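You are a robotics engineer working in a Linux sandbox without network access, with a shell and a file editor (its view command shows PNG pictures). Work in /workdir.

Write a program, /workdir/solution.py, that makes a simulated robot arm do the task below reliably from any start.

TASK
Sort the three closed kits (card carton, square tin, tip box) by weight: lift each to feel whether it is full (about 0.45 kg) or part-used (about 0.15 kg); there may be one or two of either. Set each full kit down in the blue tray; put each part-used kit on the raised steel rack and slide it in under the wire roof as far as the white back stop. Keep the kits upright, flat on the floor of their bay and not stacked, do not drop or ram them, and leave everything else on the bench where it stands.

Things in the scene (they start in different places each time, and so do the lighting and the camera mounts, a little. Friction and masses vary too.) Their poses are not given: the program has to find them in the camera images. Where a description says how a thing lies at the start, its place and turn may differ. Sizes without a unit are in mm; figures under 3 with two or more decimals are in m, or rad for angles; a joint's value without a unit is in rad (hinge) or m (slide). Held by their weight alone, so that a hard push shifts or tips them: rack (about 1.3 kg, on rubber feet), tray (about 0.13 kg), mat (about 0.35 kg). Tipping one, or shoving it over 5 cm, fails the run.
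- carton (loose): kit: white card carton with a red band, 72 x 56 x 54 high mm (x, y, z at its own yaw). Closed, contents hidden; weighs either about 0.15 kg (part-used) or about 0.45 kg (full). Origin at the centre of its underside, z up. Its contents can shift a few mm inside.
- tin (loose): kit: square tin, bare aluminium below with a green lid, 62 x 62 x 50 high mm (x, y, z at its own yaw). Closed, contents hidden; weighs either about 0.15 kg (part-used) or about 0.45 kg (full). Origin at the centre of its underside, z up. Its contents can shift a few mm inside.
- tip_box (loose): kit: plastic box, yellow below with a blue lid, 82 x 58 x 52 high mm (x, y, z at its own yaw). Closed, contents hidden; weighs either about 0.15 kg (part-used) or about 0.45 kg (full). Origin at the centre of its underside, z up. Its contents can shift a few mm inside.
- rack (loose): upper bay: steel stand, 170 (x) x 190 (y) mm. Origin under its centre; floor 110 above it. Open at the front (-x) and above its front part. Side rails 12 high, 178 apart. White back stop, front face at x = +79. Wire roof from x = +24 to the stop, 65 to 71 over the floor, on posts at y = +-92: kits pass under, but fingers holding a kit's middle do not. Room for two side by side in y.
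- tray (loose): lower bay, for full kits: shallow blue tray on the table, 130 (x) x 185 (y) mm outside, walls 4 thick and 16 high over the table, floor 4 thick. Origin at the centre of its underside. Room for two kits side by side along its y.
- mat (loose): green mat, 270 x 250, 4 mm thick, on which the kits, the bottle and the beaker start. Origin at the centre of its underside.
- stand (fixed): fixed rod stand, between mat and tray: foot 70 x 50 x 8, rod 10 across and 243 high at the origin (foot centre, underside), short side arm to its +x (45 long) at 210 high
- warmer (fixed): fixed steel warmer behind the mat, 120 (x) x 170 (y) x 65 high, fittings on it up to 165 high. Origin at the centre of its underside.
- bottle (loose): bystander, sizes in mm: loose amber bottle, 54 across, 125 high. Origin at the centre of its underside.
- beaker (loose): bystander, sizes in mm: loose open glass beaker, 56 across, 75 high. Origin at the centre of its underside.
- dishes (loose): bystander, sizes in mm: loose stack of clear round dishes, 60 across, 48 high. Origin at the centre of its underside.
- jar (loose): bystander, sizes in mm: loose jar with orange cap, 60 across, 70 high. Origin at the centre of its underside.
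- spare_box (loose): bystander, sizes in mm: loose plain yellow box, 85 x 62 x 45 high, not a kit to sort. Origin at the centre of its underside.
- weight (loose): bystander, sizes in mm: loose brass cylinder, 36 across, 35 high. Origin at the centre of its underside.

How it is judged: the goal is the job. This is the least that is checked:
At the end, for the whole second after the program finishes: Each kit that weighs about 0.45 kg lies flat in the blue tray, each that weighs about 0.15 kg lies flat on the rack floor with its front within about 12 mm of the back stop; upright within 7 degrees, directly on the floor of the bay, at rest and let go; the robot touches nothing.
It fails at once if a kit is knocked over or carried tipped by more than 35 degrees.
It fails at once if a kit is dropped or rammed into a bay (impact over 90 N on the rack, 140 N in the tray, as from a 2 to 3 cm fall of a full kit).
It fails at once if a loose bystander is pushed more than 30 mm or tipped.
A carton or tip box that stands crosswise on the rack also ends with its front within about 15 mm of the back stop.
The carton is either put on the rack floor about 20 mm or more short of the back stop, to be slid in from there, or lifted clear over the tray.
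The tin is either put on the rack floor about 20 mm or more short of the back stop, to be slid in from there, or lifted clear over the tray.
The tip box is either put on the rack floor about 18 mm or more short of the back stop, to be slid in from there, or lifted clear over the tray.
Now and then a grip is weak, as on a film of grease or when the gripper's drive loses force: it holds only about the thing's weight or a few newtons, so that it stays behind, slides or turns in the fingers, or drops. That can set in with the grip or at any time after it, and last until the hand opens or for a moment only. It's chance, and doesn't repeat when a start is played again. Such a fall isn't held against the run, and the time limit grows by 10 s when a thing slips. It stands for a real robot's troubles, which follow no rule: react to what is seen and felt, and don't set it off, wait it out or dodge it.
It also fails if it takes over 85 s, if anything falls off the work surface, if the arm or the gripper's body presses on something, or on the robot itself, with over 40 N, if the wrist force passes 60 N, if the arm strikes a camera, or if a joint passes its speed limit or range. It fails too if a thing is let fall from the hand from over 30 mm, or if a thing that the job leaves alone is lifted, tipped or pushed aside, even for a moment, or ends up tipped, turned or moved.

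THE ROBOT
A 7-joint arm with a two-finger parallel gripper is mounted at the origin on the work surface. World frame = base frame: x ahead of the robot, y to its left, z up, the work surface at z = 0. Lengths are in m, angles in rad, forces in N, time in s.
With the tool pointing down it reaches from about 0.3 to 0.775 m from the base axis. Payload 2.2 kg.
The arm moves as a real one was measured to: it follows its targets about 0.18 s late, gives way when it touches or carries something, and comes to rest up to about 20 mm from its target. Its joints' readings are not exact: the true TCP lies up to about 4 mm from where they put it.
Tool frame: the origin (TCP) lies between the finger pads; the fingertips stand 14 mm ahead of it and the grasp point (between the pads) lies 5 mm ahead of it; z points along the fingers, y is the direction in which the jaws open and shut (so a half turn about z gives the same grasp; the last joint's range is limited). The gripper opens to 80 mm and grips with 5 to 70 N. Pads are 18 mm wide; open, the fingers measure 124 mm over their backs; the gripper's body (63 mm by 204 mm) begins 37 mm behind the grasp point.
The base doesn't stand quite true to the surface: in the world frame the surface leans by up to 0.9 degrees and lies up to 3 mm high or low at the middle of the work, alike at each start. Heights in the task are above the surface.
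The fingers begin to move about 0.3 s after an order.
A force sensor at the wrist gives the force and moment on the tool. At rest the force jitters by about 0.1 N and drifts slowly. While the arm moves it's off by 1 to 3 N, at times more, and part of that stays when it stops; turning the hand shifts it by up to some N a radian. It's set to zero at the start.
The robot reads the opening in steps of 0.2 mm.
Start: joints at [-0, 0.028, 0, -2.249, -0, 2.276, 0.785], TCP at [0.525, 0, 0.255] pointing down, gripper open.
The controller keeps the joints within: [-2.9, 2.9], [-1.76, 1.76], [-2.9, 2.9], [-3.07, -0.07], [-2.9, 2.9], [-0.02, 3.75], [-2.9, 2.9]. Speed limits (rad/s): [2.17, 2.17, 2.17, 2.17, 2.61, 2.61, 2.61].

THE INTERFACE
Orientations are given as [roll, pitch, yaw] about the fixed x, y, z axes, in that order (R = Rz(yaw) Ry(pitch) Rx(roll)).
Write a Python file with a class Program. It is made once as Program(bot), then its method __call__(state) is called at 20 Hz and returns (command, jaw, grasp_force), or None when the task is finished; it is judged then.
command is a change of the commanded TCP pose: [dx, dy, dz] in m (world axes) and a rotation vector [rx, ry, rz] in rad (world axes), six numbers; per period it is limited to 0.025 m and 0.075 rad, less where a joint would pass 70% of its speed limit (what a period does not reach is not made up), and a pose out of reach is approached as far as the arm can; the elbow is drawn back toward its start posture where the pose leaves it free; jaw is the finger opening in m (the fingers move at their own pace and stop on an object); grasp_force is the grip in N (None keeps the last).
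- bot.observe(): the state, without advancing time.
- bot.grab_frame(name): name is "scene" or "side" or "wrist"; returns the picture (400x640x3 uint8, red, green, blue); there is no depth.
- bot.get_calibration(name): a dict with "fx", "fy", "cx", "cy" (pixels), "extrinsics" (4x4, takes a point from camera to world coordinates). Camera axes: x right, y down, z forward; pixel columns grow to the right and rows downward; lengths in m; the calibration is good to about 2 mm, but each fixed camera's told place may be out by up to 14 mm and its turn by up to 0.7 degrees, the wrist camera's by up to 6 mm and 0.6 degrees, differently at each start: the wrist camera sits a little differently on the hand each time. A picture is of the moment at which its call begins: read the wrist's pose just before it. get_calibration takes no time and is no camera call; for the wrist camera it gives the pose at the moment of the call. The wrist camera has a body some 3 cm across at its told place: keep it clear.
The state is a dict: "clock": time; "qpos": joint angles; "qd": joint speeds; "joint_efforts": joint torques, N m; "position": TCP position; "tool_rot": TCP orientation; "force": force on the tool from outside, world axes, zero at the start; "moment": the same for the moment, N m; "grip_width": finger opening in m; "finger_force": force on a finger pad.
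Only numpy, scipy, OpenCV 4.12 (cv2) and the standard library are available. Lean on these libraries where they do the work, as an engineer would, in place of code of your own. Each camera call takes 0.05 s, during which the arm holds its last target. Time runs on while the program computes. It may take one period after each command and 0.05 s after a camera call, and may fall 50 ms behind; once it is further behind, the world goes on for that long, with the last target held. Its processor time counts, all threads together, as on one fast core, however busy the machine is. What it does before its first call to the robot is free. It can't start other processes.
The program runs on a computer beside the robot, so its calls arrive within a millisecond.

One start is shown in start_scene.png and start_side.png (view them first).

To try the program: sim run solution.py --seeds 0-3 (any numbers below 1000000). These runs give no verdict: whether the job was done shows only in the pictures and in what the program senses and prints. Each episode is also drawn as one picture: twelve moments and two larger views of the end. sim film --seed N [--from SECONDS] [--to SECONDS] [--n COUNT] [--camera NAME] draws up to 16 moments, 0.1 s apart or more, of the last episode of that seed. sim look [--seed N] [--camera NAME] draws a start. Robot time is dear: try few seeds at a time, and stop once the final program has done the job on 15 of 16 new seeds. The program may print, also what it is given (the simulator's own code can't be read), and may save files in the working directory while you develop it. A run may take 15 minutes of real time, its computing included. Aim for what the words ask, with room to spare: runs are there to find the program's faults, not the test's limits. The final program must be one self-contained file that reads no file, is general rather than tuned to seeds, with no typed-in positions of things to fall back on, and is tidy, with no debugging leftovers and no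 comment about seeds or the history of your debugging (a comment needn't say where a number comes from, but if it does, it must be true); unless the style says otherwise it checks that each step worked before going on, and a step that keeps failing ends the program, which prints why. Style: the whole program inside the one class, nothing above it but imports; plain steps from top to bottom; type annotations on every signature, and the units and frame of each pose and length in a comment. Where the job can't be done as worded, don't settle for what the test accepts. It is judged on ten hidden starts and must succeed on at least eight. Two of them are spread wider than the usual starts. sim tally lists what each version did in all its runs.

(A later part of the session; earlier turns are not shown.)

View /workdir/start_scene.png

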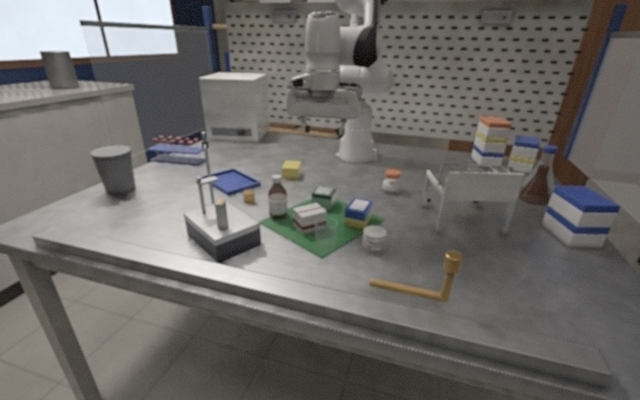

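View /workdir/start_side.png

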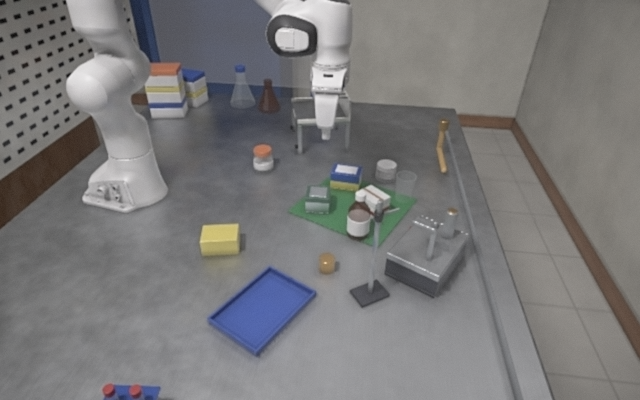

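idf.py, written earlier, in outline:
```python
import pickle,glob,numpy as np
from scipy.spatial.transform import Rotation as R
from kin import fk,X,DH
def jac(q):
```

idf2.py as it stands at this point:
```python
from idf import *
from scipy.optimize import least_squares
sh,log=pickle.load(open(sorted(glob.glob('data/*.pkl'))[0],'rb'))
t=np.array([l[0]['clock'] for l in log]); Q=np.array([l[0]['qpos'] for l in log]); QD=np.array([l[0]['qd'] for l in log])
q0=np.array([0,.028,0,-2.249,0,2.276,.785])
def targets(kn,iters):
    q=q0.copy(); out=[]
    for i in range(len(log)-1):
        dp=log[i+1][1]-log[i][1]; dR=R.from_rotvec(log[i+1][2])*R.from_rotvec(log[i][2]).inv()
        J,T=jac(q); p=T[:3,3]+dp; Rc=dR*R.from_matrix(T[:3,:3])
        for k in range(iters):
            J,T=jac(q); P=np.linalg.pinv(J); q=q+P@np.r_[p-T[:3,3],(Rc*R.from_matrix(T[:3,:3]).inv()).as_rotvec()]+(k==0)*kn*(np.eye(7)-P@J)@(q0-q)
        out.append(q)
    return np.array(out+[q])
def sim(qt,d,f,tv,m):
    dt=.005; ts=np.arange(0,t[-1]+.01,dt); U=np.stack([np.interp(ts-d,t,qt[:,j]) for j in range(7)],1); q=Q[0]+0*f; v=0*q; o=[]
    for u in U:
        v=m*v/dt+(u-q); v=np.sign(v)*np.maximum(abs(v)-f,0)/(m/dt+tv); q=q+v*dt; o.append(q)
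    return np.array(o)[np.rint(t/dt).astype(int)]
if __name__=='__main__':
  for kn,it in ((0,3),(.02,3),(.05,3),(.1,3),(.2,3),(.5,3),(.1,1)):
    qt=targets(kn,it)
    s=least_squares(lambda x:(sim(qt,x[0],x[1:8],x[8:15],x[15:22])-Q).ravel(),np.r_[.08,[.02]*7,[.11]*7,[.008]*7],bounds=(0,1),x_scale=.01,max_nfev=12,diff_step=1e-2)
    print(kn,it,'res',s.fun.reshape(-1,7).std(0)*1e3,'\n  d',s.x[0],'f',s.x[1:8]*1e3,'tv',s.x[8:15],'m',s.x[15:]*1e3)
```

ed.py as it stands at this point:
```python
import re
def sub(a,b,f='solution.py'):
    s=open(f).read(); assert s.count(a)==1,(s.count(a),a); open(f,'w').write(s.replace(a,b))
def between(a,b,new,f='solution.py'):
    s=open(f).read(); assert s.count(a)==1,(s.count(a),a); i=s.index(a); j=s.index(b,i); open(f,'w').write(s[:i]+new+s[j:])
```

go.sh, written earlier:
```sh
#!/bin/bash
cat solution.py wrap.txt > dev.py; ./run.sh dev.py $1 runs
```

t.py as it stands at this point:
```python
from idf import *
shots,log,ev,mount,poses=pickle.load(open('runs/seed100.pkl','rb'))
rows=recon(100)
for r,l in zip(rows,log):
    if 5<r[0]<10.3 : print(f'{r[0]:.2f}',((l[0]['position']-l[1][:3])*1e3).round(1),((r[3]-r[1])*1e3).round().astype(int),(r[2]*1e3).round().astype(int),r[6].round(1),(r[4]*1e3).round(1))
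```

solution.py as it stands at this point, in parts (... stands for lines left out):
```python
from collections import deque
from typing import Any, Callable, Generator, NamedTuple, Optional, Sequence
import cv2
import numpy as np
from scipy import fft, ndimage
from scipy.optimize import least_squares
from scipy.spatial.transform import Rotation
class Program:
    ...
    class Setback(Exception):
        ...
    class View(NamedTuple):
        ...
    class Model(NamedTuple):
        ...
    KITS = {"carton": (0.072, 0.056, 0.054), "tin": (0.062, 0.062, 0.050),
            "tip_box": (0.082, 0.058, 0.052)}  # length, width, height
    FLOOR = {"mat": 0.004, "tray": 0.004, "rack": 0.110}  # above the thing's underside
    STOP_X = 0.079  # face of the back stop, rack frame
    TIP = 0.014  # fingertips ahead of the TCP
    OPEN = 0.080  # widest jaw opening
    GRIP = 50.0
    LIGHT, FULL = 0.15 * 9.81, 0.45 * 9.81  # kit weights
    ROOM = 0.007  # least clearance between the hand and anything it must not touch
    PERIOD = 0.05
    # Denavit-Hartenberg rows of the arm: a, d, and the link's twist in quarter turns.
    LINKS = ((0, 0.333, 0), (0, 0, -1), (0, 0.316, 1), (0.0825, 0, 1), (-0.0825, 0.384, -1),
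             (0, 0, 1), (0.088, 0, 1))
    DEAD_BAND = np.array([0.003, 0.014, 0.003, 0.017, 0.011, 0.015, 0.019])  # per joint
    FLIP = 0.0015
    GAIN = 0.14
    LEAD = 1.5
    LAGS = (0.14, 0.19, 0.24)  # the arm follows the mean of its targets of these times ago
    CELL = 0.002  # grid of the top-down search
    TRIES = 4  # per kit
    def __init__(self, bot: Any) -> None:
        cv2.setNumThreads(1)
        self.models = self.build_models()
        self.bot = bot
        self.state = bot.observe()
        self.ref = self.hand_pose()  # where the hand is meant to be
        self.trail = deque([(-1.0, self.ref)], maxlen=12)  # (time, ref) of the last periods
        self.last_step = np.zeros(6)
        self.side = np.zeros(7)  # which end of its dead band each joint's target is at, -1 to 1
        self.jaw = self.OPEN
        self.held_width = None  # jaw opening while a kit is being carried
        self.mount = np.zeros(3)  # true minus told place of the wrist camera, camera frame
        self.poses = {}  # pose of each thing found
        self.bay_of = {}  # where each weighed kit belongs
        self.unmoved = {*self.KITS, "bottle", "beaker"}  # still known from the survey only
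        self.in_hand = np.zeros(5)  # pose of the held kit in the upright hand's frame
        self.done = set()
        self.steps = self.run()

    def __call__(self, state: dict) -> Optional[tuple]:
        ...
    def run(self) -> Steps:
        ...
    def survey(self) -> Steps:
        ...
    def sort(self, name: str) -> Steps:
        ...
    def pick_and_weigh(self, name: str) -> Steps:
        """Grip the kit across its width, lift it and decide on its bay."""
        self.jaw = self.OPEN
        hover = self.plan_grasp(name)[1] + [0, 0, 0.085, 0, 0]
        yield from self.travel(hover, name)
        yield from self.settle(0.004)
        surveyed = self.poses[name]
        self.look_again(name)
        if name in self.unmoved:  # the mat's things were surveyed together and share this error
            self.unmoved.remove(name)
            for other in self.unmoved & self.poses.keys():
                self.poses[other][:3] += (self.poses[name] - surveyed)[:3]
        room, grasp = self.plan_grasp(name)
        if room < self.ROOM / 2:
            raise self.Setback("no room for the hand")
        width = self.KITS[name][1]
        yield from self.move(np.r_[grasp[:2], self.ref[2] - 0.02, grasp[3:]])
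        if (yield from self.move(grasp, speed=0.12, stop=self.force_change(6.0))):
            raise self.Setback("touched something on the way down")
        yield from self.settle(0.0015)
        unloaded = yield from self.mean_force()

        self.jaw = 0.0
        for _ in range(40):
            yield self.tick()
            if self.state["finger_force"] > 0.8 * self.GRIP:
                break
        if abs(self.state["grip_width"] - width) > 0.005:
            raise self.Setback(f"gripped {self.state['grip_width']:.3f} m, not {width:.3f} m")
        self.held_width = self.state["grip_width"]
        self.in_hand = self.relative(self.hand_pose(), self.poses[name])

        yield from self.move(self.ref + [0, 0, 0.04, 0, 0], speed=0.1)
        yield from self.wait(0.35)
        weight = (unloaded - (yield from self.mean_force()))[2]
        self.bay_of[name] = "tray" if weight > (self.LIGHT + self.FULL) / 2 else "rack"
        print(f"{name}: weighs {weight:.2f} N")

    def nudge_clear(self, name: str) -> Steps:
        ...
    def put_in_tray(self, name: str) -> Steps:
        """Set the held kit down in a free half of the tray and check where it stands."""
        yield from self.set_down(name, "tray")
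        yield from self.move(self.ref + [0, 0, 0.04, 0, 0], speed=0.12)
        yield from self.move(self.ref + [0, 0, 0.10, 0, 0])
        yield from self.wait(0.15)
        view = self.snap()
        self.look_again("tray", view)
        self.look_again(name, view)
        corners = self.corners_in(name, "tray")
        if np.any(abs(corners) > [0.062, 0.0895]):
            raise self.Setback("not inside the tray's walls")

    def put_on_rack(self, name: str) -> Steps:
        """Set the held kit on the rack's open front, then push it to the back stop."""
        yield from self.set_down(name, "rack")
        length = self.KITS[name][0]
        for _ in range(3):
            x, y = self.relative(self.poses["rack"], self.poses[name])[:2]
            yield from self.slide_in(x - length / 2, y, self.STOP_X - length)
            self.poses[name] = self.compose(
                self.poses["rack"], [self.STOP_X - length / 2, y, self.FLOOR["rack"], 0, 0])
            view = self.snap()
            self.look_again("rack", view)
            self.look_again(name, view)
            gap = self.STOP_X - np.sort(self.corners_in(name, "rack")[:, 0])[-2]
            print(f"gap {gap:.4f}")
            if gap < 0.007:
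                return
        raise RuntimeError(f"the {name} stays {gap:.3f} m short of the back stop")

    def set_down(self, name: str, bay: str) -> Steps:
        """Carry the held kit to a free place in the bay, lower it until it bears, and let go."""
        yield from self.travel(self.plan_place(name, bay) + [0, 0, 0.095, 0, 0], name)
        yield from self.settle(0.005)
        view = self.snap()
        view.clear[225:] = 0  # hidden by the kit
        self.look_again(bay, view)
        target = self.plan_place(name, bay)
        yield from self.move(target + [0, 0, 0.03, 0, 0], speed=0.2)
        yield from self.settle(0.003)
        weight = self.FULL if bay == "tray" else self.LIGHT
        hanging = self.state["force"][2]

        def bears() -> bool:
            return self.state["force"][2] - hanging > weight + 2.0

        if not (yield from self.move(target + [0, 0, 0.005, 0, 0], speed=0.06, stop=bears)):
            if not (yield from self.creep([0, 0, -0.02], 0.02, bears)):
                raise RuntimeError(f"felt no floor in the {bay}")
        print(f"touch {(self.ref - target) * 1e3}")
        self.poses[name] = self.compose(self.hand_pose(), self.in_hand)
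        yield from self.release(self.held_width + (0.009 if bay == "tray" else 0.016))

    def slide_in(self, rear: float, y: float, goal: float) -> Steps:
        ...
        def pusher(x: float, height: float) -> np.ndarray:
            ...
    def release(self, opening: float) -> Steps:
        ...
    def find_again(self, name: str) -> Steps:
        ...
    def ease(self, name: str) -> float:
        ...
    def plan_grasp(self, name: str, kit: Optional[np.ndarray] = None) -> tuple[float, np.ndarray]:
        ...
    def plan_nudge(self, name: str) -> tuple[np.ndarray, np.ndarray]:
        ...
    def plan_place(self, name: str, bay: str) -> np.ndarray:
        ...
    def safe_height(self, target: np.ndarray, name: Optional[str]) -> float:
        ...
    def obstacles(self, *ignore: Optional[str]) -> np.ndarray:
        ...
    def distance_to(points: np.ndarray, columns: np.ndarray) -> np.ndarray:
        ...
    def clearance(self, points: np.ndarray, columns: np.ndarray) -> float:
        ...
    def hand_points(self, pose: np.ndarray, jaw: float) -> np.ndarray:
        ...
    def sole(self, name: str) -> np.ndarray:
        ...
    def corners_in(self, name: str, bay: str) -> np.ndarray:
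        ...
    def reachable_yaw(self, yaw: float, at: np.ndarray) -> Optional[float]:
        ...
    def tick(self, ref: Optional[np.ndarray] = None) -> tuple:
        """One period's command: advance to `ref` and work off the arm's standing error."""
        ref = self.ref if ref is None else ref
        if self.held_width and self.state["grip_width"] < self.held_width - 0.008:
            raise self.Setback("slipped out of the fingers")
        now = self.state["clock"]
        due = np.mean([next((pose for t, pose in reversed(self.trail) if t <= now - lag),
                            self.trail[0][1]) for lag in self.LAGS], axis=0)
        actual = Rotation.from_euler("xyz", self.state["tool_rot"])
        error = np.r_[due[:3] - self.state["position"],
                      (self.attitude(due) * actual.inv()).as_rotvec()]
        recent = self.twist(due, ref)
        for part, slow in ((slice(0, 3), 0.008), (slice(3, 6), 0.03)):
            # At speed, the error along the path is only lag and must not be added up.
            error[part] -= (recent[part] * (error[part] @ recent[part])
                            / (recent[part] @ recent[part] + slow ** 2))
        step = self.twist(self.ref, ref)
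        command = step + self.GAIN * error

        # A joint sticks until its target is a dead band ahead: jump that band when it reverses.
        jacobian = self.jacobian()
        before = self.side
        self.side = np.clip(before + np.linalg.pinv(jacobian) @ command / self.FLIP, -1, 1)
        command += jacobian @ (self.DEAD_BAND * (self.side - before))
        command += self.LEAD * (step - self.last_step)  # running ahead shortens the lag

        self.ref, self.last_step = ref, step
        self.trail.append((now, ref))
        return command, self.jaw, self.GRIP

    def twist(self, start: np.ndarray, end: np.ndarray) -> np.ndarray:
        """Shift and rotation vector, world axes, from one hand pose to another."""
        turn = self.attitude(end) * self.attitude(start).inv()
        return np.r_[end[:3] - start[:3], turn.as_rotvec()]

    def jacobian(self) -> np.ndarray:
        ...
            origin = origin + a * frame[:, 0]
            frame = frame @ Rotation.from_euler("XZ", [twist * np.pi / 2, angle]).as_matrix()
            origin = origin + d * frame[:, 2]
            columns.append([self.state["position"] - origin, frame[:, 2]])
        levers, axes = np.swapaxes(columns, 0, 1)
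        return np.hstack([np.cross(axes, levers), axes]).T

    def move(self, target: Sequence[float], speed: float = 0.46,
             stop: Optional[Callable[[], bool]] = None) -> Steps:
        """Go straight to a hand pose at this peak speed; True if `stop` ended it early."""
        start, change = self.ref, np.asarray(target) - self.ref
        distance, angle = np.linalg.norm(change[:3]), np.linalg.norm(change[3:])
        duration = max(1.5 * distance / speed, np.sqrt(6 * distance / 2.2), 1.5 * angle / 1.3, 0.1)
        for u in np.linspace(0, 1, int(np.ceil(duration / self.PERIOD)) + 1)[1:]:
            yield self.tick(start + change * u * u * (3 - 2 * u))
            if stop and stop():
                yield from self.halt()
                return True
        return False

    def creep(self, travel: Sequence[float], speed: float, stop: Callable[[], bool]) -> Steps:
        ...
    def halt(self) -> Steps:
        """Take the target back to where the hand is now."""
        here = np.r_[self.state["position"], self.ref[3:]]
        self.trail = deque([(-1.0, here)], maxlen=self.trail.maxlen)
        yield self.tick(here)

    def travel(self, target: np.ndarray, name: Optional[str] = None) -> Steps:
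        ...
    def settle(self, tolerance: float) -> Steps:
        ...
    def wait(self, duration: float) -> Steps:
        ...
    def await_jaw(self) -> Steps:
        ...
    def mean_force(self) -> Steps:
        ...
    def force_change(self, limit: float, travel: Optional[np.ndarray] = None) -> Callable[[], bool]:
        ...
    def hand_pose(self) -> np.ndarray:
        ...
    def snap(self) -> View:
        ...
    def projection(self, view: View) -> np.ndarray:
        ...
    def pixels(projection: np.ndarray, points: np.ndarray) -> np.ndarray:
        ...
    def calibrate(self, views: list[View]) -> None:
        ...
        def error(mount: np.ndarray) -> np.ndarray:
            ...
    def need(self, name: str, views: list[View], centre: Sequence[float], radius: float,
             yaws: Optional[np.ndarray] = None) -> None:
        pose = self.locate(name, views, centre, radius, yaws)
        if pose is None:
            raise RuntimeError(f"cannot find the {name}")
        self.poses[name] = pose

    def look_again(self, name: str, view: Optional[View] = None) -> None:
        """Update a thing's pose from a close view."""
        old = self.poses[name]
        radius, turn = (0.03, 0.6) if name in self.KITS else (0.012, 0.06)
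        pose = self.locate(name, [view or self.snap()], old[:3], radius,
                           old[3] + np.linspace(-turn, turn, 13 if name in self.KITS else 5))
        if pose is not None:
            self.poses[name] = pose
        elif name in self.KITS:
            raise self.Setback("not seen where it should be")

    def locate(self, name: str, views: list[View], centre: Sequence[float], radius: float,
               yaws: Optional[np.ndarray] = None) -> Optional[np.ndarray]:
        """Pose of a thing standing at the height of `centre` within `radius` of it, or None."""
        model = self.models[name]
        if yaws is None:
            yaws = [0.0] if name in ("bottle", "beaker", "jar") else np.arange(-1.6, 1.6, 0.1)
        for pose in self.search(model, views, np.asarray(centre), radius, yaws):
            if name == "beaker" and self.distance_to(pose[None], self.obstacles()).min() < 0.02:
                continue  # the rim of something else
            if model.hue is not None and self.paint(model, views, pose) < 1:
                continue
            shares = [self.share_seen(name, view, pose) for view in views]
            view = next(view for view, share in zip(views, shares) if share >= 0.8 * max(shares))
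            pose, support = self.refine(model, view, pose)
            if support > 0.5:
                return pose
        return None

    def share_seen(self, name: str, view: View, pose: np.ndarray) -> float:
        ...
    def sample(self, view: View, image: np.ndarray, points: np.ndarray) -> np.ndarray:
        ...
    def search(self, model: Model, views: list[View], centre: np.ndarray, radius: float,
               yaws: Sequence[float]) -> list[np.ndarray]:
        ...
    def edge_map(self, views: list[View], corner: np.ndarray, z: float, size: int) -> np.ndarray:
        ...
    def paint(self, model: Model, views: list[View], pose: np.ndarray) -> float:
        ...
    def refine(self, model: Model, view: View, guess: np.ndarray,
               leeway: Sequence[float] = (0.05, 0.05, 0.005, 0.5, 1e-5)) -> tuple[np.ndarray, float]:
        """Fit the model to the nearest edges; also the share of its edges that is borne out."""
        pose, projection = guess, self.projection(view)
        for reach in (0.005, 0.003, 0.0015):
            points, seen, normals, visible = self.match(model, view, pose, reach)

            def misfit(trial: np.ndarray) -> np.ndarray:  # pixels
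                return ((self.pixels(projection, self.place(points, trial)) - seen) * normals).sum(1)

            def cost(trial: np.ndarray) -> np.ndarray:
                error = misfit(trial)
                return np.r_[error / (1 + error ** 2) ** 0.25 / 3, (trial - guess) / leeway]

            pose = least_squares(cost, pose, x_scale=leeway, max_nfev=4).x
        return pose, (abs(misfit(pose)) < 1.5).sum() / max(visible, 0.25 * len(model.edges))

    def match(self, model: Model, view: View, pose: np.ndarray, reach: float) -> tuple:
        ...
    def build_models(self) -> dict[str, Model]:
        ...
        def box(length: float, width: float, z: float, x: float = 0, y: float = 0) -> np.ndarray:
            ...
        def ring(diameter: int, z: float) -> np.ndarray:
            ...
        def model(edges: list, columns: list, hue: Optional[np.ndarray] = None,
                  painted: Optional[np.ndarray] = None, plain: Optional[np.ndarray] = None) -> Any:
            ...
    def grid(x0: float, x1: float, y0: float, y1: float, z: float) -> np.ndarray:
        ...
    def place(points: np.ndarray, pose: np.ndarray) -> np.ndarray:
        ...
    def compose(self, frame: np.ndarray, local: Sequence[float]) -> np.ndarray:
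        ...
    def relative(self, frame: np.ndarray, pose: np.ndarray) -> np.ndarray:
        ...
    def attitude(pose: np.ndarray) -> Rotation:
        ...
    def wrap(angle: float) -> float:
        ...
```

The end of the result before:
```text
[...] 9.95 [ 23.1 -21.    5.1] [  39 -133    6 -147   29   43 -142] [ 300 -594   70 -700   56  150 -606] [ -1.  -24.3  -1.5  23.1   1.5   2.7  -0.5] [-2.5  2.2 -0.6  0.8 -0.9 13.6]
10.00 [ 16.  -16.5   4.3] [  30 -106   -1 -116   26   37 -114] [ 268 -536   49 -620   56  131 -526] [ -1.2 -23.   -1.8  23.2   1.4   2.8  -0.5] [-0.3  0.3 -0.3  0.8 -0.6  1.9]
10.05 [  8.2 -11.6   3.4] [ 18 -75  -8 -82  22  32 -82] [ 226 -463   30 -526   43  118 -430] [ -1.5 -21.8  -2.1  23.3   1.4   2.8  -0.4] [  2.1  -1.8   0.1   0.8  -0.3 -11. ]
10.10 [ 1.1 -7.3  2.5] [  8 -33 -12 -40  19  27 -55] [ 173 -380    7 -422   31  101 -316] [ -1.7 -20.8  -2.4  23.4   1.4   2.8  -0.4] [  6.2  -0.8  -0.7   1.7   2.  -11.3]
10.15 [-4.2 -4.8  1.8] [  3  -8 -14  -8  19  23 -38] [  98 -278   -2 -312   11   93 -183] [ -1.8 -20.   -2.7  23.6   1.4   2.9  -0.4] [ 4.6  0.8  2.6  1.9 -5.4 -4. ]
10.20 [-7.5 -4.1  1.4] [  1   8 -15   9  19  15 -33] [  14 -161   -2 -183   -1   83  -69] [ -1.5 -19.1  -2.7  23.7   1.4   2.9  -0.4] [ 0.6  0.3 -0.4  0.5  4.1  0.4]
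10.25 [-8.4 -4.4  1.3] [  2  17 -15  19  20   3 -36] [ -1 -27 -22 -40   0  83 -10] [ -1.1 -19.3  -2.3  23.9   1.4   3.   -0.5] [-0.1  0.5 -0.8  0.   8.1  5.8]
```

```bash
cd /workdir; cat > dyn.py <<'E'
from idf import *
MS=[4.97,.647,3.23,3.59,1.226,1.667,.7355+.76]
COM=np.array([(.0039,.0021,-.0476),(-.0031,-.0287,.0035),(.0275,.0393,-.0665),(-.0532,.1044,.0275),(-.012,.0411,-.0384),(.0601,-.0141,-.0105),(.0017,.0015,.101)])
IN=[(.703,.707,.0091),(.008,.028,.026),(.037,.036,.011),(.026,.0196,.028),(.0355,.0295,.0086),(.002,.0044,.0054),(.0165,.014,.0075)]
def dyn(q):
    T=np.eye(4); Z=[];O=[]; M=np.eye(7)*.1; g=np.zeros(7)
    for i,((a,d,al),t) in enumerate(zip(DH,q)):
        ca,sa,c,s=np.cos(al),np.sin(al),np.cos(t),np.sin(t)
        T=T@np.array([[c,-s,0,a],[s*ca,c*ca,-sa,-d*sa],[s*sa,c*sa,ca,d*ca],[0,0,0,1]]); Z.append(T[:3,2]);O.append(T[:3,3])
        p=T[:3,:3]@COM[i]+T[:3,3]; Jv=np.cross(Z,p-np.array(O)).T; Jw=T[:3,:3].T@np.array(Z).T
        M[:i+1,:i+1]+=MS[i]*Jv.T@Jv+Jw.T@np.diag(IN[i])@Jw; g[:i+1]+=MS[i]*9.81*Jv[2]
    return M,g
if __name__=='__main__':
  from scipy.optimize import least_squares
  log=pickle.load(open('runs/seed100.pkl','rb'))[1]
  t=np.array([l[0]['clock'] for l in log]); Q,QD,TAU=(np.array([l[0][k] for l in log]) for k in ('qpos','qd','joint_efforts')); QDD=np.gradient(QD,t,axis=0)
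  D=[dyn(q) for q in Q]; G=np.array([d[1] for d in D]); I=np.array([d[0]@a for d,a in zip(D,QDD)])
  for j in range(7):
    m=abs(QD[:,j])>.02; A=np.c_[np.sign(QD[:,j]),QD[:,j],I[:,j],G[:,j],np.ones(len(t)),np.sign(QD[:,j])*abs(G[:,j])*0][m]; x=np.linalg.lstsq(A,TAU[m,j],rcond=None)[0]; print(j+1,x,np.std(A@x-TAU[m,j]).round(2))
  # open loop log
  import idf2
  log=idf2.log; t=idf2.t; Q=idf2.Q; QD=idf2.QD; TAU=np.array([l[0]['joint_efforts'] for l in log]); G=np.array([dyn(q)[1] for q in Q])
  qt=[]
  for i in range(len(log)):
        k=min(i+1,len(log)-1); p=log[k][1]; Rc=R.from_rotvec(log[k][2]); q=Q[min(i+5,len(Q)-1)].copy()
        for _ in range(3):
            J,T=jac(q); q=q+np.linalg.pinv(J)@np.r_[p-T[:3,3],(Rc*R.from_matrix(T[:3,:3]).inv()).as_rotvec()]
        qt.append(q)
  qt=np.array(qt); Js=np.array([jac(q)[0] for q in Q])
  def res(x):
    e=np.stack([np.interp(t-x[0],t,qt[:,j]) for j in range(7)],1)-Q; J=Js.copy(); J[:,:3]+=np.cross(Js[:,3:],np.array([0,0,x[19]])[None,:,None],axis=1)
    w=np.einsum('nij,nj->ni',J,e)*np.repeat(x[1:3],3)-np.einsum('nij,nj->ni',J,QD)*np.repeat(x[3:5],3)
    r=np.einsum('nij,ni->nj',J,w)+x[5:12]*e-x[12:19]*QD+G*x[20]-TAU; r[:,[0,2]]=r[:,[0,2]].sum(1,keepdims=True)/2
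    return (r-r.mean(0)).ravel()
  x0=np.r_[.1,750,15,37,2,40,30,50,25,35,25,10,4,6,5,5,3,2,1,.1,1]
  print(res(x0).reshape(-1,7).std(0))
  s=least_squares(lambda x:np.r_[res(x),(x/x0-1)*.5],x0,x_scale=x0); print(s.x,res(s.x).reshape(-1,7).std(0))
E
python3 dyn.py
```

```text
1 [ 0.864  0.736  1.075  0.    -0.716  0.   ] 0.19
2 [ 1.25  -0.293  1.091  1.024 -0.891  0.   ] 0.22
3 [ 0.604  2.747  1.062  0.688 -0.462  0.   ] 0.15
4 [ 1.051  0.131  1.112  1.09  -0.588  0.   ] 0.18
5 [ 0.849 -0.369  0.998  1.634 -0.28   0.   ] 0.03
6 [ 0.582 -0.082  1.134  1.032 -0.207  0.   ] 0.08
7 [ 0.505  0.118  0.533  1.62  -0.     0.   ] 0.01
[3.233 1.562 3.233 1.166 0.403 0.388 0.111]
[  0.113 398.794  12.408  35.947   1.611  46.306  29.898  51.666  24.863  42.478  25.866  11.995   6.531   5.856   3.956   5.434   3.81    2.323   1.29    0.107   1.023] [0.071 0.068 0.071 0.036 0.076 0.021 0.021]
```

```bash
cd /workdir; cat > plant.py <<'E'
from dyn import *
KQ=np.array([46,30,52,25,42,26,12.]); KD=np.array([6.5,5.9,4,5.4,3.8,2.3,1.3]); KX=np.repeat([400,12.4],3); KXD=np.repeat([36,1.6],3)
F=np.array([.95,1.25,.8,1.05,.83,.58,.5])
class Plant:
    def __init__(s,fs=1,load=0):
        s.q=np.array([0,.0303,0,-2.2504,0,2.2766,.7854]); s.v=np.zeros(7); s.qt=s.q.copy(); s.t=0; s.T=[-1,0]; s.U=[s.q.copy()]*2; s.fs=fs; s.load=load
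    def observe(s):
        T=jac(s.q)[1]; return dict(clock=s.t,qpos=s.q.copy(),qd=s.v.copy(),position=T[:3,3],tool_rot=R.from_matrix(T[:3,:3]).as_euler('xyz'),force=np.zeros(3),grip_width=.08,finger_force=0)
    def step(s,c):
        c=np.array(c); c[:3]*=min(1,.025/(np.linalg.norm(c[:3])+1e-9)); c[3:]*=min(1,.075/(np.linalg.norm(c[3:])+1e-9))
        J,T=jac(s.qt); p=T[:3,3]+c[:3]; Rc=R.from_rotvec(c[3:])*R.from_matrix(T[:3,:3]); q=s.qt
        for k in range(2):
            J,T=jac(q); P=np.linalg.pinv(J); q=q+P@np.r_[p-T[:3,3],(Rc*R.from_matrix(T[:3,:3]).inv()).as_rotvec()]+(k==0)*(np.eye(7)-P@J)[:,2]*(-.035*q[2])
        s.qt=q; s.T.append(s.t+.001); s.U.append(q); s.T=s.T[-8:]; s.U=s.U[-8:]; U=np.array(s.U)
        M,g=dyn(s.q); M=M*1.08; J=jac(s.q)[0]; ext=J[2]*-s.load; J[:3]+=np.cross(J[3:].T,[0,0,.107]).T
        Kp=J.T@(KX[:,None]*J)+np.diag(KQ); Kd=J.T@(KXD[:,None]*J)+np.diag(KD); dt=.01; A=M/dt+Kd; f=F*s.fs
        for _ in range(5):
            s.t+=dt; u=np.array([np.interp(s.t-.113,s.T,U[:,j]) for j in range(7)]); b=M@s.v/dt+Kp@(u-s.q)+ext+np.array([.2,.3,.2,-.3,-.4,.2,0]); v=s.v.copy()
            for it in range(6):
                for j in range(7):
                    r=b[j]-A[j]@v+A[j,j]*v[j]; v[j]=np.sign(r)*max(abs(r)-f[j],0)/A[j,j]
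            s.v=v; s.q=s.q+v*dt
if __name__=='__main__':
    log=pickle.load(open('runs/seed100.pkl','rb'))[1]; p=Plant()
    for i,l in enumerate(log[:190]):
        if i%5==0: print(l[0]['clock'].__round__(2),((l[0]['position']-l[1][:3])*1e3).round(1),((p.observe()['position']-l[1][:3])*1e3).round(1))
        p.step(l[2][0])
E
OMP_NUM_THREADS=1 python3 plant.py
```

```text
0.0 [ 1.5 -1.2 -1.5] [ 1.5 -1.2 -1.5]
0.25 [ 30.5 -22.4 -38.2] [ 30.5 -22.1 -35.9]
0.5 [ 29.8 -10.9 -30.1] [ 27.5 -10.9 -26.6]
0.75 [-2.5  3.2 11.5] [-4.1  0.9 14.7]
1.0 [-3.1 -8.2  0.1] [-4.  -9.9  3.6]
1.25 [-0.2 -6.2 -5.8] [-0.8 -7.7 -3.6]
1.5 [ 1.2 -1.6  9.9] [ 1.  -2.5 12.4]
1.75 [-1.9  0.4 16.5] [-2.3 -0.4 18.5]
2.0 [-0.5  0.6  9.5] [-0.7 -0.3 10.8]
2.25 [-0.   0.4 -6.4] [ 0.  -0.8 -5. ]
2.5 [ 2.4  0.4 -2.8] [ 2.8 -0.8 -0.7]
2.75 [ 7.   0.9 11.9] [ 7.4 -0.3 14.5]
3.0 [-7.3 -1.1 -5.6] [-7.3 -2.4 -3.1]
3.25 [  5.3   0.5 -10.5] [ 5.5 -0.7 -7.6]
3.5 [11.3  2.2 -4. ] [11.6  1.1 -0.4]
3.75 [ 3.9  0.9 10.6] [ 3.6 -0.8 13.9]
4.0 [-9.4 -3.1 -5.1] [-9.8 -4.6 -2.6]
4.25 [-1.9 -0.5 -7.2] [-2.  -1.7 -4.6]
4.5 [-13.1  22.9  -8.4] [-12.7  20.9  -5.3]
4.75 [-40.8  35.7 -24.9] [-40.5  31.8 -20.4]
5.0 [-40.   29.5 -22. ] [-40.1  23.5 -16.2]
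5.25 [-16.9  13.  -12.1] [-16.9  10.   -7.5]
5.5 [ 8.6 -0.4 -6.3] [ 8.4 -0.9 -3.5]
5.75 [ 8.8  3.9 -2.4] [8.7 3.9 0.8]
6.0 [5.7 2.5 3.6] [4.7 1.2 7.3]
6.25 [-0.5 -1.  16. ] [-1.6 -2.2 19.1]
6.5 [-4.2  0.9 17.8] [-5.2  0.3 19.5]
6.75 [-2.   3.9  2.5] [-3.2  3.2  4.2]
7.0 [ -0.6  -0.5 -12.1] [ -1.4  -1.7 -10. ]
7.25 [ 4.7 -2.7  2.3] [ 4.1 -3.9  6. ]
7.5 [ 2.1  2.4 18.2] [ 1.2  1.5 21.1]
7.75 [ -5.7   1.9 -15.1] [ -6.8   0.8 -12.1]
8.0 [ 7.4 -4.1 -7.4] [ 6.8 -5.2 -3.9]
8.25 [4.2 0.2 2.6] [ 3.3 -0.7  7.2]
8.5 [-0.1  2.8 14.3] [-1.4  1.9 18.4]
8.75 [-5.  -0.1 -9.7] [-6.1 -0.8 -7. ]
9.0 [  0.2  -1.8 -14.9] [ -0.6  -2.6 -12.1]
9.25 [ 22.7 -18.9  11.2] [ 22.1 -19.   14.5]
```

```bash
cd /workdir; cat > e3.py <<'E'
from ed import *
between('        now = self.state["clock"]','    def twist(','''        now = self.state["clock"]
        due = np.array([np.interp(now - self.LAG, *zip(*((t, pose[i]) for t, pose in self.trail)))
                        for i in range(5)])
        actual = Rotation.from_euler("xyz", self.state["tool_rot"])
        error = np.r_[due[:3] - self.state["position"],
                      (self.attitude(due) * actual.inv()).as_rotvec()]
        recent = self.twist(due, ref)
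        for part, slow in ((slice(0, 3), self.SLOW), (slice(3, 6), 4 * self.SLOW)):
            # At speed, the error along the path is only lag and must not be added up.
            error[part] -= (recent[part] * (error[part] @ recent[part])
                            / (recent[part] @ recent[part] + slow ** 2))
        step = self.twist(self.ref, ref)

        # A joint sticks until its spring outpulls its friction: wind it up the way it should go.
        jacobian = self.jacobian()
        flange = jacobian.copy()
        flange[:3] += np.cross(jacobian[3:].T, actual.apply([0, 0, -0.1])).T
        stiffness = flange.T @ np.diag(self.HAND_SPRING) @ flange + np.diag(self.JOINT_SPRING)
        wanted = np.linalg.pinv(jacobian) @ (step + self.AL * error)
        self.side = np.clip(self.side + wanted / self.FLIP, -1, 1)
        offset = jacobian @ np.linalg.solve(stiffness, self.FS * self.FRICTION * self.side)
        offset += self.LEAD * step + self.L2 * (step - self.last_step) + self.KP * error

        command = step + self.GAIN * error + offset - self.offset
        self.ref, self.offset, self.last_step = ref, offset, step
        self.trail.append((now, ref))
        return command, self.jaw, self.GRIP

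''')
between('    DEAD_BAND =','    CELL =','''    JOINT_SPRING = (46, 30, 52, 25, 42, 26, 12)  # N m/rad
    HAND_SPRING = (400, 400, 400, 12, 12, 12)  # N/m and N m/rad, at the flange
    FRICTION = np.array([0.95, 1.25, 0.8, 1.05, 0.83, 0.58, 0.5])  # N m
    FLIP = 0.002
    GAIN = 0.1
    LEAD = 1.0
    L2 = 0.0
    KP = 0.0
    AL = 0.1
    FS = 0.85
    SLOW = 0.01
    LAG = 0.2
''')
sub('''        self.last_step = np.zeros(6)
''','''        self.last_step = np.zeros(6)
        self.offset = np.zeros(6)
''')
E
python3 e3.py; cat > tune.py <<'E'
import os; os.environ['OMP_NUM_THREADS']=os.environ['OPENBLAS_NUM_THREADS']='1'
from plant import *
from solution import Program
from multiprocessing import Pool
import sys
MOD=Program.build_models
def trial(kw,fs,load,verbose=False,P=Program):
    pl=Plant(fs,load); s=P(pl)
    for k,v in kw.items(): setattr(s,k,v)
    def go(g):
        o=[]
        for c in g:
            pl.step(c[0]); s.state=pl.observe(); e=s.hand_pose()-s.ref; e[3]=s.wrap(e[3]); o.append(e*[1e3,1e3,1e3,100,50])
        return np.array(o)
    cost=0
    for p in ([.43,.06,.135,.6,0],[.36,.33,.245,.2,0],[.6,-.08,.135,-.5,0],[.46,-.42,.135,-.3,0]):
        p=np.array(p); go(s.move(p+[0,0,.03,0,0])); go(s.move(p,speed=.3)); a=go(s.wait(.5)); p=p+[.003,-.003,0,.02,0]
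        go(s.move(p-[0,0,.02,0,0])); b=go(s.move(p-[0,0,.085,0,0],speed=.12)); c=go(s.wait(.9)); d=go(s.move(p-[0,0,.045,0,0],speed=.1)); e=go(s.wait(.5)); f=go(s.move(p+[0,0,.02,0,0]))
        N=lambda x:np.linalg.norm(x,axis=1); L=lambda x:N(x[:,[0,1,3]])
        cost+=.4*np.mean(N(a[5:])**2)+np.mean(L(b[5:])**2)+1.5*np.mean(N(c[5:])**2)+.3*min(c[:,2].min(),0)**2+.5*np.mean(L(d)**2)+.1*np.mean(N(e[5:])**2)+.1*np.mean(L(f)**2)
        if verbose: print('arrive',N(a)[3::2].round(1),'desc',L(b).max().round(1),'settle',N(c)[3::2].round(1),'minz',c[:,2].min().round(1),'lift',L(d).max().round(1),N(e)[3::2].round(1),L(f).max().round(1))
    return cost/4
names=['FLIP','GAIN','LEAD','L2','KP','AL','FS','SLOW','LAG']; sc=np.array([.001,.04,.5,1,.2,.05,.1,.005,.02]); lo=np.array([.0002,.02,0,0,0,0,0,.001,.1])
def f(x):
    kw=dict(zip(names,x)); return (trial(kw,.9,0)+trial(kw,1.1,2.5))/2
if __name__=='__main__':
    m=np.array([getattr(Program,n) for n in names],float); rng=np.random.default_rng(0); sd=sc.copy()
    print('old',trial(dict(FS=0,GAIN=.16,LEAD=0,SLOW=.015,LAG=.2),1,0,True),'now',f(m))
    with Pool(4) as P:
        for it in range(14):
            X=np.maximum(m+sd*rng.normal(size=(24,len(m))),lo); c=np.array(P.map(f,X)); E=X[np.argsort(c)[:6]]; sd=.7*sd+.3*np.sqrt(((E-m)**2).mean(0)); m=E.mean(0); print(it,np.sort(c)[[0,12]].round(2),dict(zip(names,m.round(4).tolist())),flush=True)
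    trial(dict(zip(names,m)),1,0,True)
E
time python3 tune.py
```

```text
arrive [15.6 13.1 11.   8.4] desc 2.2 settle [5.6 5.9 5.8 5.9 5.9 5.9 5.8 5.7] minz -6.0 lift 7.1 [5.8 7.4 7.3 7.4] 5.3
arrive [5.4 6.3 8.7 9. ] desc 8.5 settle [6.9 7.1 5.1 3.3 3.3 3.8 3.8 3.8] minz -6.4 lift 3.6 [4.8 6.  6.  6.1] 1.7
arrive [5.3 5.2 6.2 7. ] desc 7.4 settle [4.6 4.5 4.9 5.7 5.8 5.8 5.8 5.8] minz -4.6 lift 6.1 [5.1 6.5 6.3 6.6] 6.1
arrive [ 9.3 11.1 10.8  9.2] desc 6.2 settle [7.5 4.5 1.1 3.1 4.3 4.4 4.1 3.3] minz -4.7 lift 4.4 [7.  8.2 6.4 2.7] 2.3
old 111.78160523054896 now 45.49945921066997
0 [20.58 43.85] {'FLIP': 0.0014, 'GAIN': 0.0941, 'LEAD': 0.8925, 'L2': 0.8434, 'KP': 0.0932, 'AL': 0.1227, 'FS': 0.8725, 'SLOW': 0.0083, 'LAG': 0.209}
1 [14.04 33.25] {'FLIP': 0.0017, 'GAIN': 0.0767, 'LEAD': 0.7795, 'L2': 2.202, 'KP': 0.1661, 'AL': 0.0976, 'FS': 0.7406, 'SLOW': 0.0118, 'LAG': 0.2169}
2 [13.95 24.18] {'FLIP': 0.002, 'GAIN': 0.0697, 'LEAD': 0.7752, 'L2': 2.2379, 'KP': 0.3271, 'AL': 0.1009, 'FS': 0.7028, 'SLOW': 0.0125, 'LAG': 0.2214}
3 [12.31 18.7 ] {'FLIP': 0.0024, 'GAIN': 0.0687, 'LEAD': 0.8708, 'L2': 2.564, 'KP': 0.413, 'AL': 0.0839, 'FS': 0.6042, 'SLOW': 0.0132, 'LAG': 0.2193}
4 [12.15 19.16] {'FLIP': 0.0018, 'GAIN': 0.0653, 'LEAD': 0.8685, 'L2': 2.4841, 'KP': 0.4827, 'AL': 0.0768, 'FS': 0.6166, 'SLOW': 0.0165, 'LAG': 0.2221}
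5 [11.29 17.2 ] {'FLIP': 0.0023, 'GAIN': 0.0653, 'LEAD': 0.8276, 'L2': 2.7284, 'KP': 0.5397, 'AL': 0.0687, 'FS': 0.6577, 'SLOW': 0.0201, 'LAG': 0.2247}
6 [10.27 16.21] {'FLIP': 0.0027, 'GAIN': 0.0791, 'LEAD': 0.752, 'L2': 2.4497, 'KP': 0.58, 'AL': 0.064, 'FS': 0.7207, 'SLOW': 0.0194, 'LAG': 0.2203}
7 [ 8.   12.92] {'FLIP': 0.0021, 'GAIN': 0.0688, 'LEAD': 0.7451, 'L2': 2.7395, 'KP': 0.6082, 'AL': 0.0892, 'FS': 0.7587, 'SLOW': 0.0174, 'LAG': 0.2254}
8 [ 9.11 12.94] {'FLIP': 0.0023, 'GAIN': 0.0729, 'LEAD': 0.8408, 'L2': 2.6083, 'KP': 0.6173, 'AL': 0.087, 'FS': 0.7751, 'SLOW': 0.018, 'LAG': 0.2212}
9 [ 7.7  11.25] {'FLIP': 0.0022, 'GAIN': 0.0781, 'LEAD': 0.8991, 'L2': 2.6853, 'KP': 0.6623, 'AL': 0.1011, 'FS': 0.8051, 'SLOW': 0.0216, 'LAG': 0.2178}
10 [ 7.69 11.05] {'FLIP': 0.0022, 'GAIN': 0.0787, 'LEAD': 0.8209, 'L2': 2.6534, 'KP': 0.7033, 'AL': 0.0966, 'FS': 0.8024, 'SLOW': 0.0185, 'LAG': 0.2212}
11 [ 7.43 10.28] {'FLIP': 0.002, 'GAIN': 0.0755, 'LEAD': 0.8796, 'L2': 2.7951, 'KP': 0.7212, 'AL': 0.0918, 'FS': 0.8446, 'SLOW': 0.0161, 'LAG': 0.2263}
12 [7.78 9.47] {'FLIP': 0.0023, 'GAIN': 0.0741, 'LEAD': 0.8701, 'L2': 2.9751, 'KP': 0.6938, 'AL': 0.0918, 'FS': 0.8504, 'SLOW': 0.0163, 'LAG': 0.2249}
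13 [6.99 9.13] {'FLIP': 0.0025, 'GAIN': 0.0724, 'LEAD': 0.8152, 'L2': 2.7697, 'KP': 0.7429, 'AL': 0.0954, 'FS': 0.8564, 'SLOW': 0.0167, 'LAG': 0.2261}
arrive [6.1 3.7 1.5 2.1] desc 3.6 settle [0.5 0.7 0.8 0.8 0.7 0.7 0.7 0.7] minz -0.4 lift 2.3 [0.8 1.2 1.2 1.2] 1.9
arrive [1.9 2.5 2.3 1.1] desc 2.3 settle [0.9 0.8 0.8 0.8 0.7 0.7 0.6 0.6] minz 0.1 lift 1.2 [0.5 0.4 0.5 0.5] 2.4
arrive [2.3 1.5 2.2 2.5] desc 4.4 settle [0.9 1.  1.2 1.2 1.2 1.1 1.1 1.2] minz 0.4 lift 2.5 [1.1 1.8 1.2 1. ] 1.9
arrive [1.5 1.8 2.  0.7] desc 3.9 settle [0.9 1.1 1.  1.  1.  1.  0.9 0.9] minz 0.4 lift 2.4 [0.9 1.2 1.  0.9] 1.3

real	5m29.233s
user	20m56.876s
sys	0m0.260s
```

```bash
cd /workdir; cat > e4.py <<'E'
from ed import *
between('    FRICTION =','    CELL =','''    FRICTION = np.array([0.8, 1.05, 0.68, 0.9, 0.7, 0.5, 0.42])  # N m, a little under the real
    LAG = 0.225  # how late the hand follows its reference
''')
sub("((slice(0, 3), self.SLOW), (slice(3, 6), 4 * self.SLOW))","((slice(0, 3), 0.017), (slice(3, 6), 0.07))")
between('        wanted = np.linalg.pinv','    def twist(','''        wanted = np.linalg.pinv(jacobian) @ (step + 0.09 * error)
        self.side = np.clip(self.side + wanted / 0.0024, -1, 1)
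        offset = jacobian @ np.linalg.solve(stiffness, self.FRICTION * self.side)
        offset += 0.8 * step + 2.7 * (step - self.last_step)  # lead for damping and inertia
        offset += 0.7 * error

        command = step + 0.073 * error + offset - self.offset
        share = 1 / max(1.0, np.linalg.norm(command[:3]) / 0.0245, np.linalg.norm(command[3:]) / 0.073)
        self.offset = offset - (1 - share) * command  # what is cut off is made up next period
        self.ref, self.last_step = ref, step
        self.trail.append((now, ref))
        return share * command, self.jaw, self.GRIP

''')
sub('speed: float = 0.46','speed: float = 0.44')
sub('''        self.trail = deque([(-1.0, here)], maxlen=self.trail.maxlen)
        yield self.tick(here)''','''        self.offset += self.twist(here, self.ref)
        self.ref, self.last_step = here, np.zeros(6)
        self.trail = deque([(-1.0, here)], maxlen=self.trail.maxlen)
        yield self.tick()''')
sub('''        self.in_hand = self.relative(self.hand_pose(), self.poses[name])
''','''        self.in_hand = self.relative(self.hand_pose(), self.poses[name]) * [1, 0, 1, 0, 0]
''')
sub('''        weight = (unloaded - (yield from self.mean_force()))[2]
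''','''        weight = (unloaded - (yield from self.mean_force()))[2]
        self.check_hold(name, self.snap())
''')
sub('''        view.clear[225:] = 0  # hidden by the kit
        self.look_again(bay, view)
''','''        self.check_hold(name, view)
        self.look_again(bay, self.without_load(name, view))
''')
sub('''    def locate(self, name: str, views: list[View], centre: Sequence[float], radius: float,
               yaws: Optional[np.ndarray] = None) -> Optional[np.ndarray]:
        """Pose of a thing standing at the height of `centre` within `radius` of it, or None."""
        model = self.models[name]
''','''    def check_hold(self, name: str, view: View) -> None:
        hand = self.hand_pose()
        guess = self.compose(hand, self.in_hand)
        guess[4] = hand[4]
        pose, support = self.refine(self.models[name], view, guess, (0.01, 0.003, 0.01, 0.03, 0.2))
        print("hold", (self.relative(hand, pose) - self.in_hand) * 1e3, round(support, 2))

    def without_load(self, name: str, view: View) -> View:
        """The view with the part that the held kit hides marked as not clear."""
        sole = self.sole(name) * [1.15, 1.15, 1]
        points = np.vstack([sole - [0, 0, 0.003], sole + [0, 0, self.KITS[name][2]]])
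        at = self.pixels(self.projection(view),
                         self.place(points, self.compose(self.hand_pose(), self.in_hand)))
        hull = cv2.convexHull(at.astype(np.int32))
        return view._replace(clear=cv2.fillConvexPoly(view.clear.copy(), hull, 0))

    def locate(self, name: str, views: list[View], centre: Sequence[float], radius: float,
               yaws: Optional[np.ndarray] = None,
               model: Optional[Model] = None) -> Optional[np.ndarray]:
        """Pose of a thing standing at the height of `centre` within `radius` of it, or None."""
        model = model or self.models[name]
''')
between('    def look_again(','    def check_hold','''    def look_again(self, name: str, view: View, model: Optional[Model] = None) -> None:
        """Update a thing's pose from a close view. A kit must be seen; a bay keeps its old pose."""
        old = self.poses[name]
        radius, turns = (0.03, np.arange(-6, 7) * 0.1) if name in self.KITS else (
            0.02, np.arange(-2, 3) * 0.025)
        pose = self.locate(name, [view], old[:3], radius, old[3] + turns, model)
        if pose is not None:
            self.poses[name] = pose
        elif name in self.KITS:
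            raise self.Setback("not seen where it should be")

''')
sub("        self.look_again(name)\n","        self.look_again(name, self.snap())\n")
sub('''            self.look_again("rack", view)
            self.look_again(name, view)
''','''            self.look_again("rack", view)
            model = self.models[name]  # its front end is lost against the stop
            self.look_again(name, view, model._replace(
                edges=model.edges[model.edges[:, 0] < length / 2 - 0.015]))
''')
sub("return pose, (abs(misfit(pose)) < 1.5).sum() / max(visible, 0.25 * len(model.edges))","""tolerance = max(1.5, 0.001 * view.lens[0, 0] / (view.camera[2, 3] - pose[2] - top))  # pixels
        return pose, (abs(misfit(pose)) < tolerance).sum() / max(visible, 0.2 * len(model.edges))""")
sub("pose, projection = guess, self.projection(view)","pose, projection, top = guess, self.projection(view), model.edges[:, 2].max()")
sub('''        if np.any(abs(corners) > [0.062, 0.0895]):
            raise self.Setback("not inside the tray's walls")''','''        height = self.poses[name][2] - self.poses["tray"][2] - self.FLOOR["tray"]
        print("tray", abs(corners).max(0) * 1e3, height * 1e3)
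        if np.any(abs(corners) > [0.062, 0.0895]) or height > 0.007:
            raise self.Setback("not flat inside the tray's walls")''')
E
python3 e4.py; ./go.sh 6-9
```

```text
seed 6: ran (44.73 s, 1.18 s of it while the program computed)
  peaks (forces smoothed over 0.04 s; joint_speed as a share of its limit): {'wrist_N': 13.85, 'joint_speed': 0.55}
    carton: slipped out of the fingers
    hold [-0.68  0.06 -3.19 -0.51 23.39] 1.0
    carton: weighs 5.45 N
    place room 0.0517
    hold [-1.11  0.11 -2.95 -1.48 18.66] 1.0
    place room 0.0517
    touch [ 0.16  1.28 12.12  0.    0.  ]
    tray [45.52 77.92] 10.389050740565533
    carton: not flat inside the tray's walls
    hold [  0.39  -0.23  -1.67   7.84 -11.87] 1.0
    carton: weighs 5.08 N
    place room 0.0464
    hold [ 1.1  -0.05 -2.17  0.36  3.13] 1.0
    place room 0.0482
    touch [-1.33 -0.13  9.14  0.    0.  ]
    tray [39.93 74.69] 12.401917944554683
    carton: not flat inside the tray's walls
    hold [ -0.21  -0.23  -2.52   7.72 -14.08] 1.0
    carton: weighs 5.15 N
    place room 0.0454
    hold [ 1.5   0.07 -3.28 -3.38 14.83] 1.0
    place room 0.0449
    touch [-0.24  0.6   8.01  0.    0.  ]
    tray [36.91 75.08] 8.20231230769288
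    carton: not flat inside the tray's walls
    stopped: the carton failed 4 times
seed 7: ran (63.38 s, 1.18 s of it while the program computed)
  peaks (forces smoothed over 0.04 s; joint_speed as a share of its limit): {'wrist_N': 10.74, 'joint_speed': 0.71}
    hold [  -7.29   -0.19    6.46   12.83 -156.67] 1.0
    tip_box: weighs 1.37 N
    place room 0.1327
    hold [ -4.09   0.18   3.04   6.15 -78.96] 1.0
    place room 0.1353
    touch [ 0.22 -0.63  1.65  0.    0.  ]
    hit True [ -0.92   0.17  -0.15  -7.07 473.63]
    gap 0.0008
    tip_box: in the rack at 19.8 s
    hold [  -2.11   -0.49    4.32    6.61 -110.09] 1.0
    tin: weighs 4.89 N
    place room 0.0130
    hold [  -4.37   -0.54    5.6    16.34 -158.17] 1.0
    place room 0.0199
    touch [-0.83 -0.7  19.37  0.    0.  ]
    tray [42.54 84.4 ] 11.113403576433583
    tin: not flat inside the tray's walls
    hold [  1.5   -0.83   3.13   9.29 -70.32] 0.97
    tin: weighs 5.06 N
    place room 0.0152
    hold [  8.72   6.44  -6.7   -8.14 141.03] 0.42
    place room 0.0208
    touch [-1.28  0.29  6.99  0.    0.  ]
    tray [42.69 82.51] 3.2787350701755456
    tin: in the tray at 44.9 s
    hold [  0.9    0.26  -1.24   6.11 -24.12] 1.0
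    carton: weighs 1.40 N
    place room 0.0202
    hold [  1.55   0.26  -1.9    4.41 -11.34] 1.0
    place room 0.0168
    touch [-0.3   0.14  3.26  0.    0.  ]
    hit True [  0.55   0.18  -0.21   6.61 475.39]
    gap 0.0014
    carton: in the rack at 62.0 s
seed 8: ran (50.49 s, 0.64 s of it while the program computed)
  peaks (forces smoothed over 0.04 s; joint_speed as a share of its limit): {'wrist_N': 6.68, 'joint_speed': 0.65}
    hold [ 0.33  0.17 -2.07 -4.59 21.47] 1.0
    carton: weighs 4.59 N
    place room 0.0331
    hold [-0.78  0.22 -1.77 -5.11  8.94] 1.0
    place room 0.0344
    touch [0.97 1.01 1.78 0.   0.  ]
    tray [42.49 75.4 ] 4.988649574120247
    carton: in the tray at 15.9 s
    hold [  1.26  -0.     7.64  -1.15 -62.37] 0.82
    tin: weighs 4.94 N
    place room 0.0074
    hold [  0.76   0.26   6.14  -1.88 -51.56] 0.82
    place room 0.0074
    touch [ 0.47  0.7  -0.55  0.    0.  ]
    tray [34.08 80.99] 3.5349803221919105
    tin: in the tray at 26.2 s
    hold [  -6.51    0.83    5.08  -14.94 -114.68] 1.0
    tip_box: weighs 1.91 N
    place room 0.1026
    hold [  -9.08    0.36    7.7    -3.05 -176.17] 1.0
    place room 0.0973
    touch [ 0.61 -0.87  5.98  0.    0.  ]
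    hit True [ -0.13  -0.32  -0.18   5.36 475.61]
    gap 0.0023
    tip_box: in the rack at 49.1 s
seed 9: ran (6.51 s, 1.06 s of it while the program computed)
  peaks (forces smoothed over 0.04 s; joint_speed as a share of its limit): {'wrist_N': 2.29, 'joint_speed': 0.34}
    stopped: no room to grip or to nudge the tip_box
4 run
```

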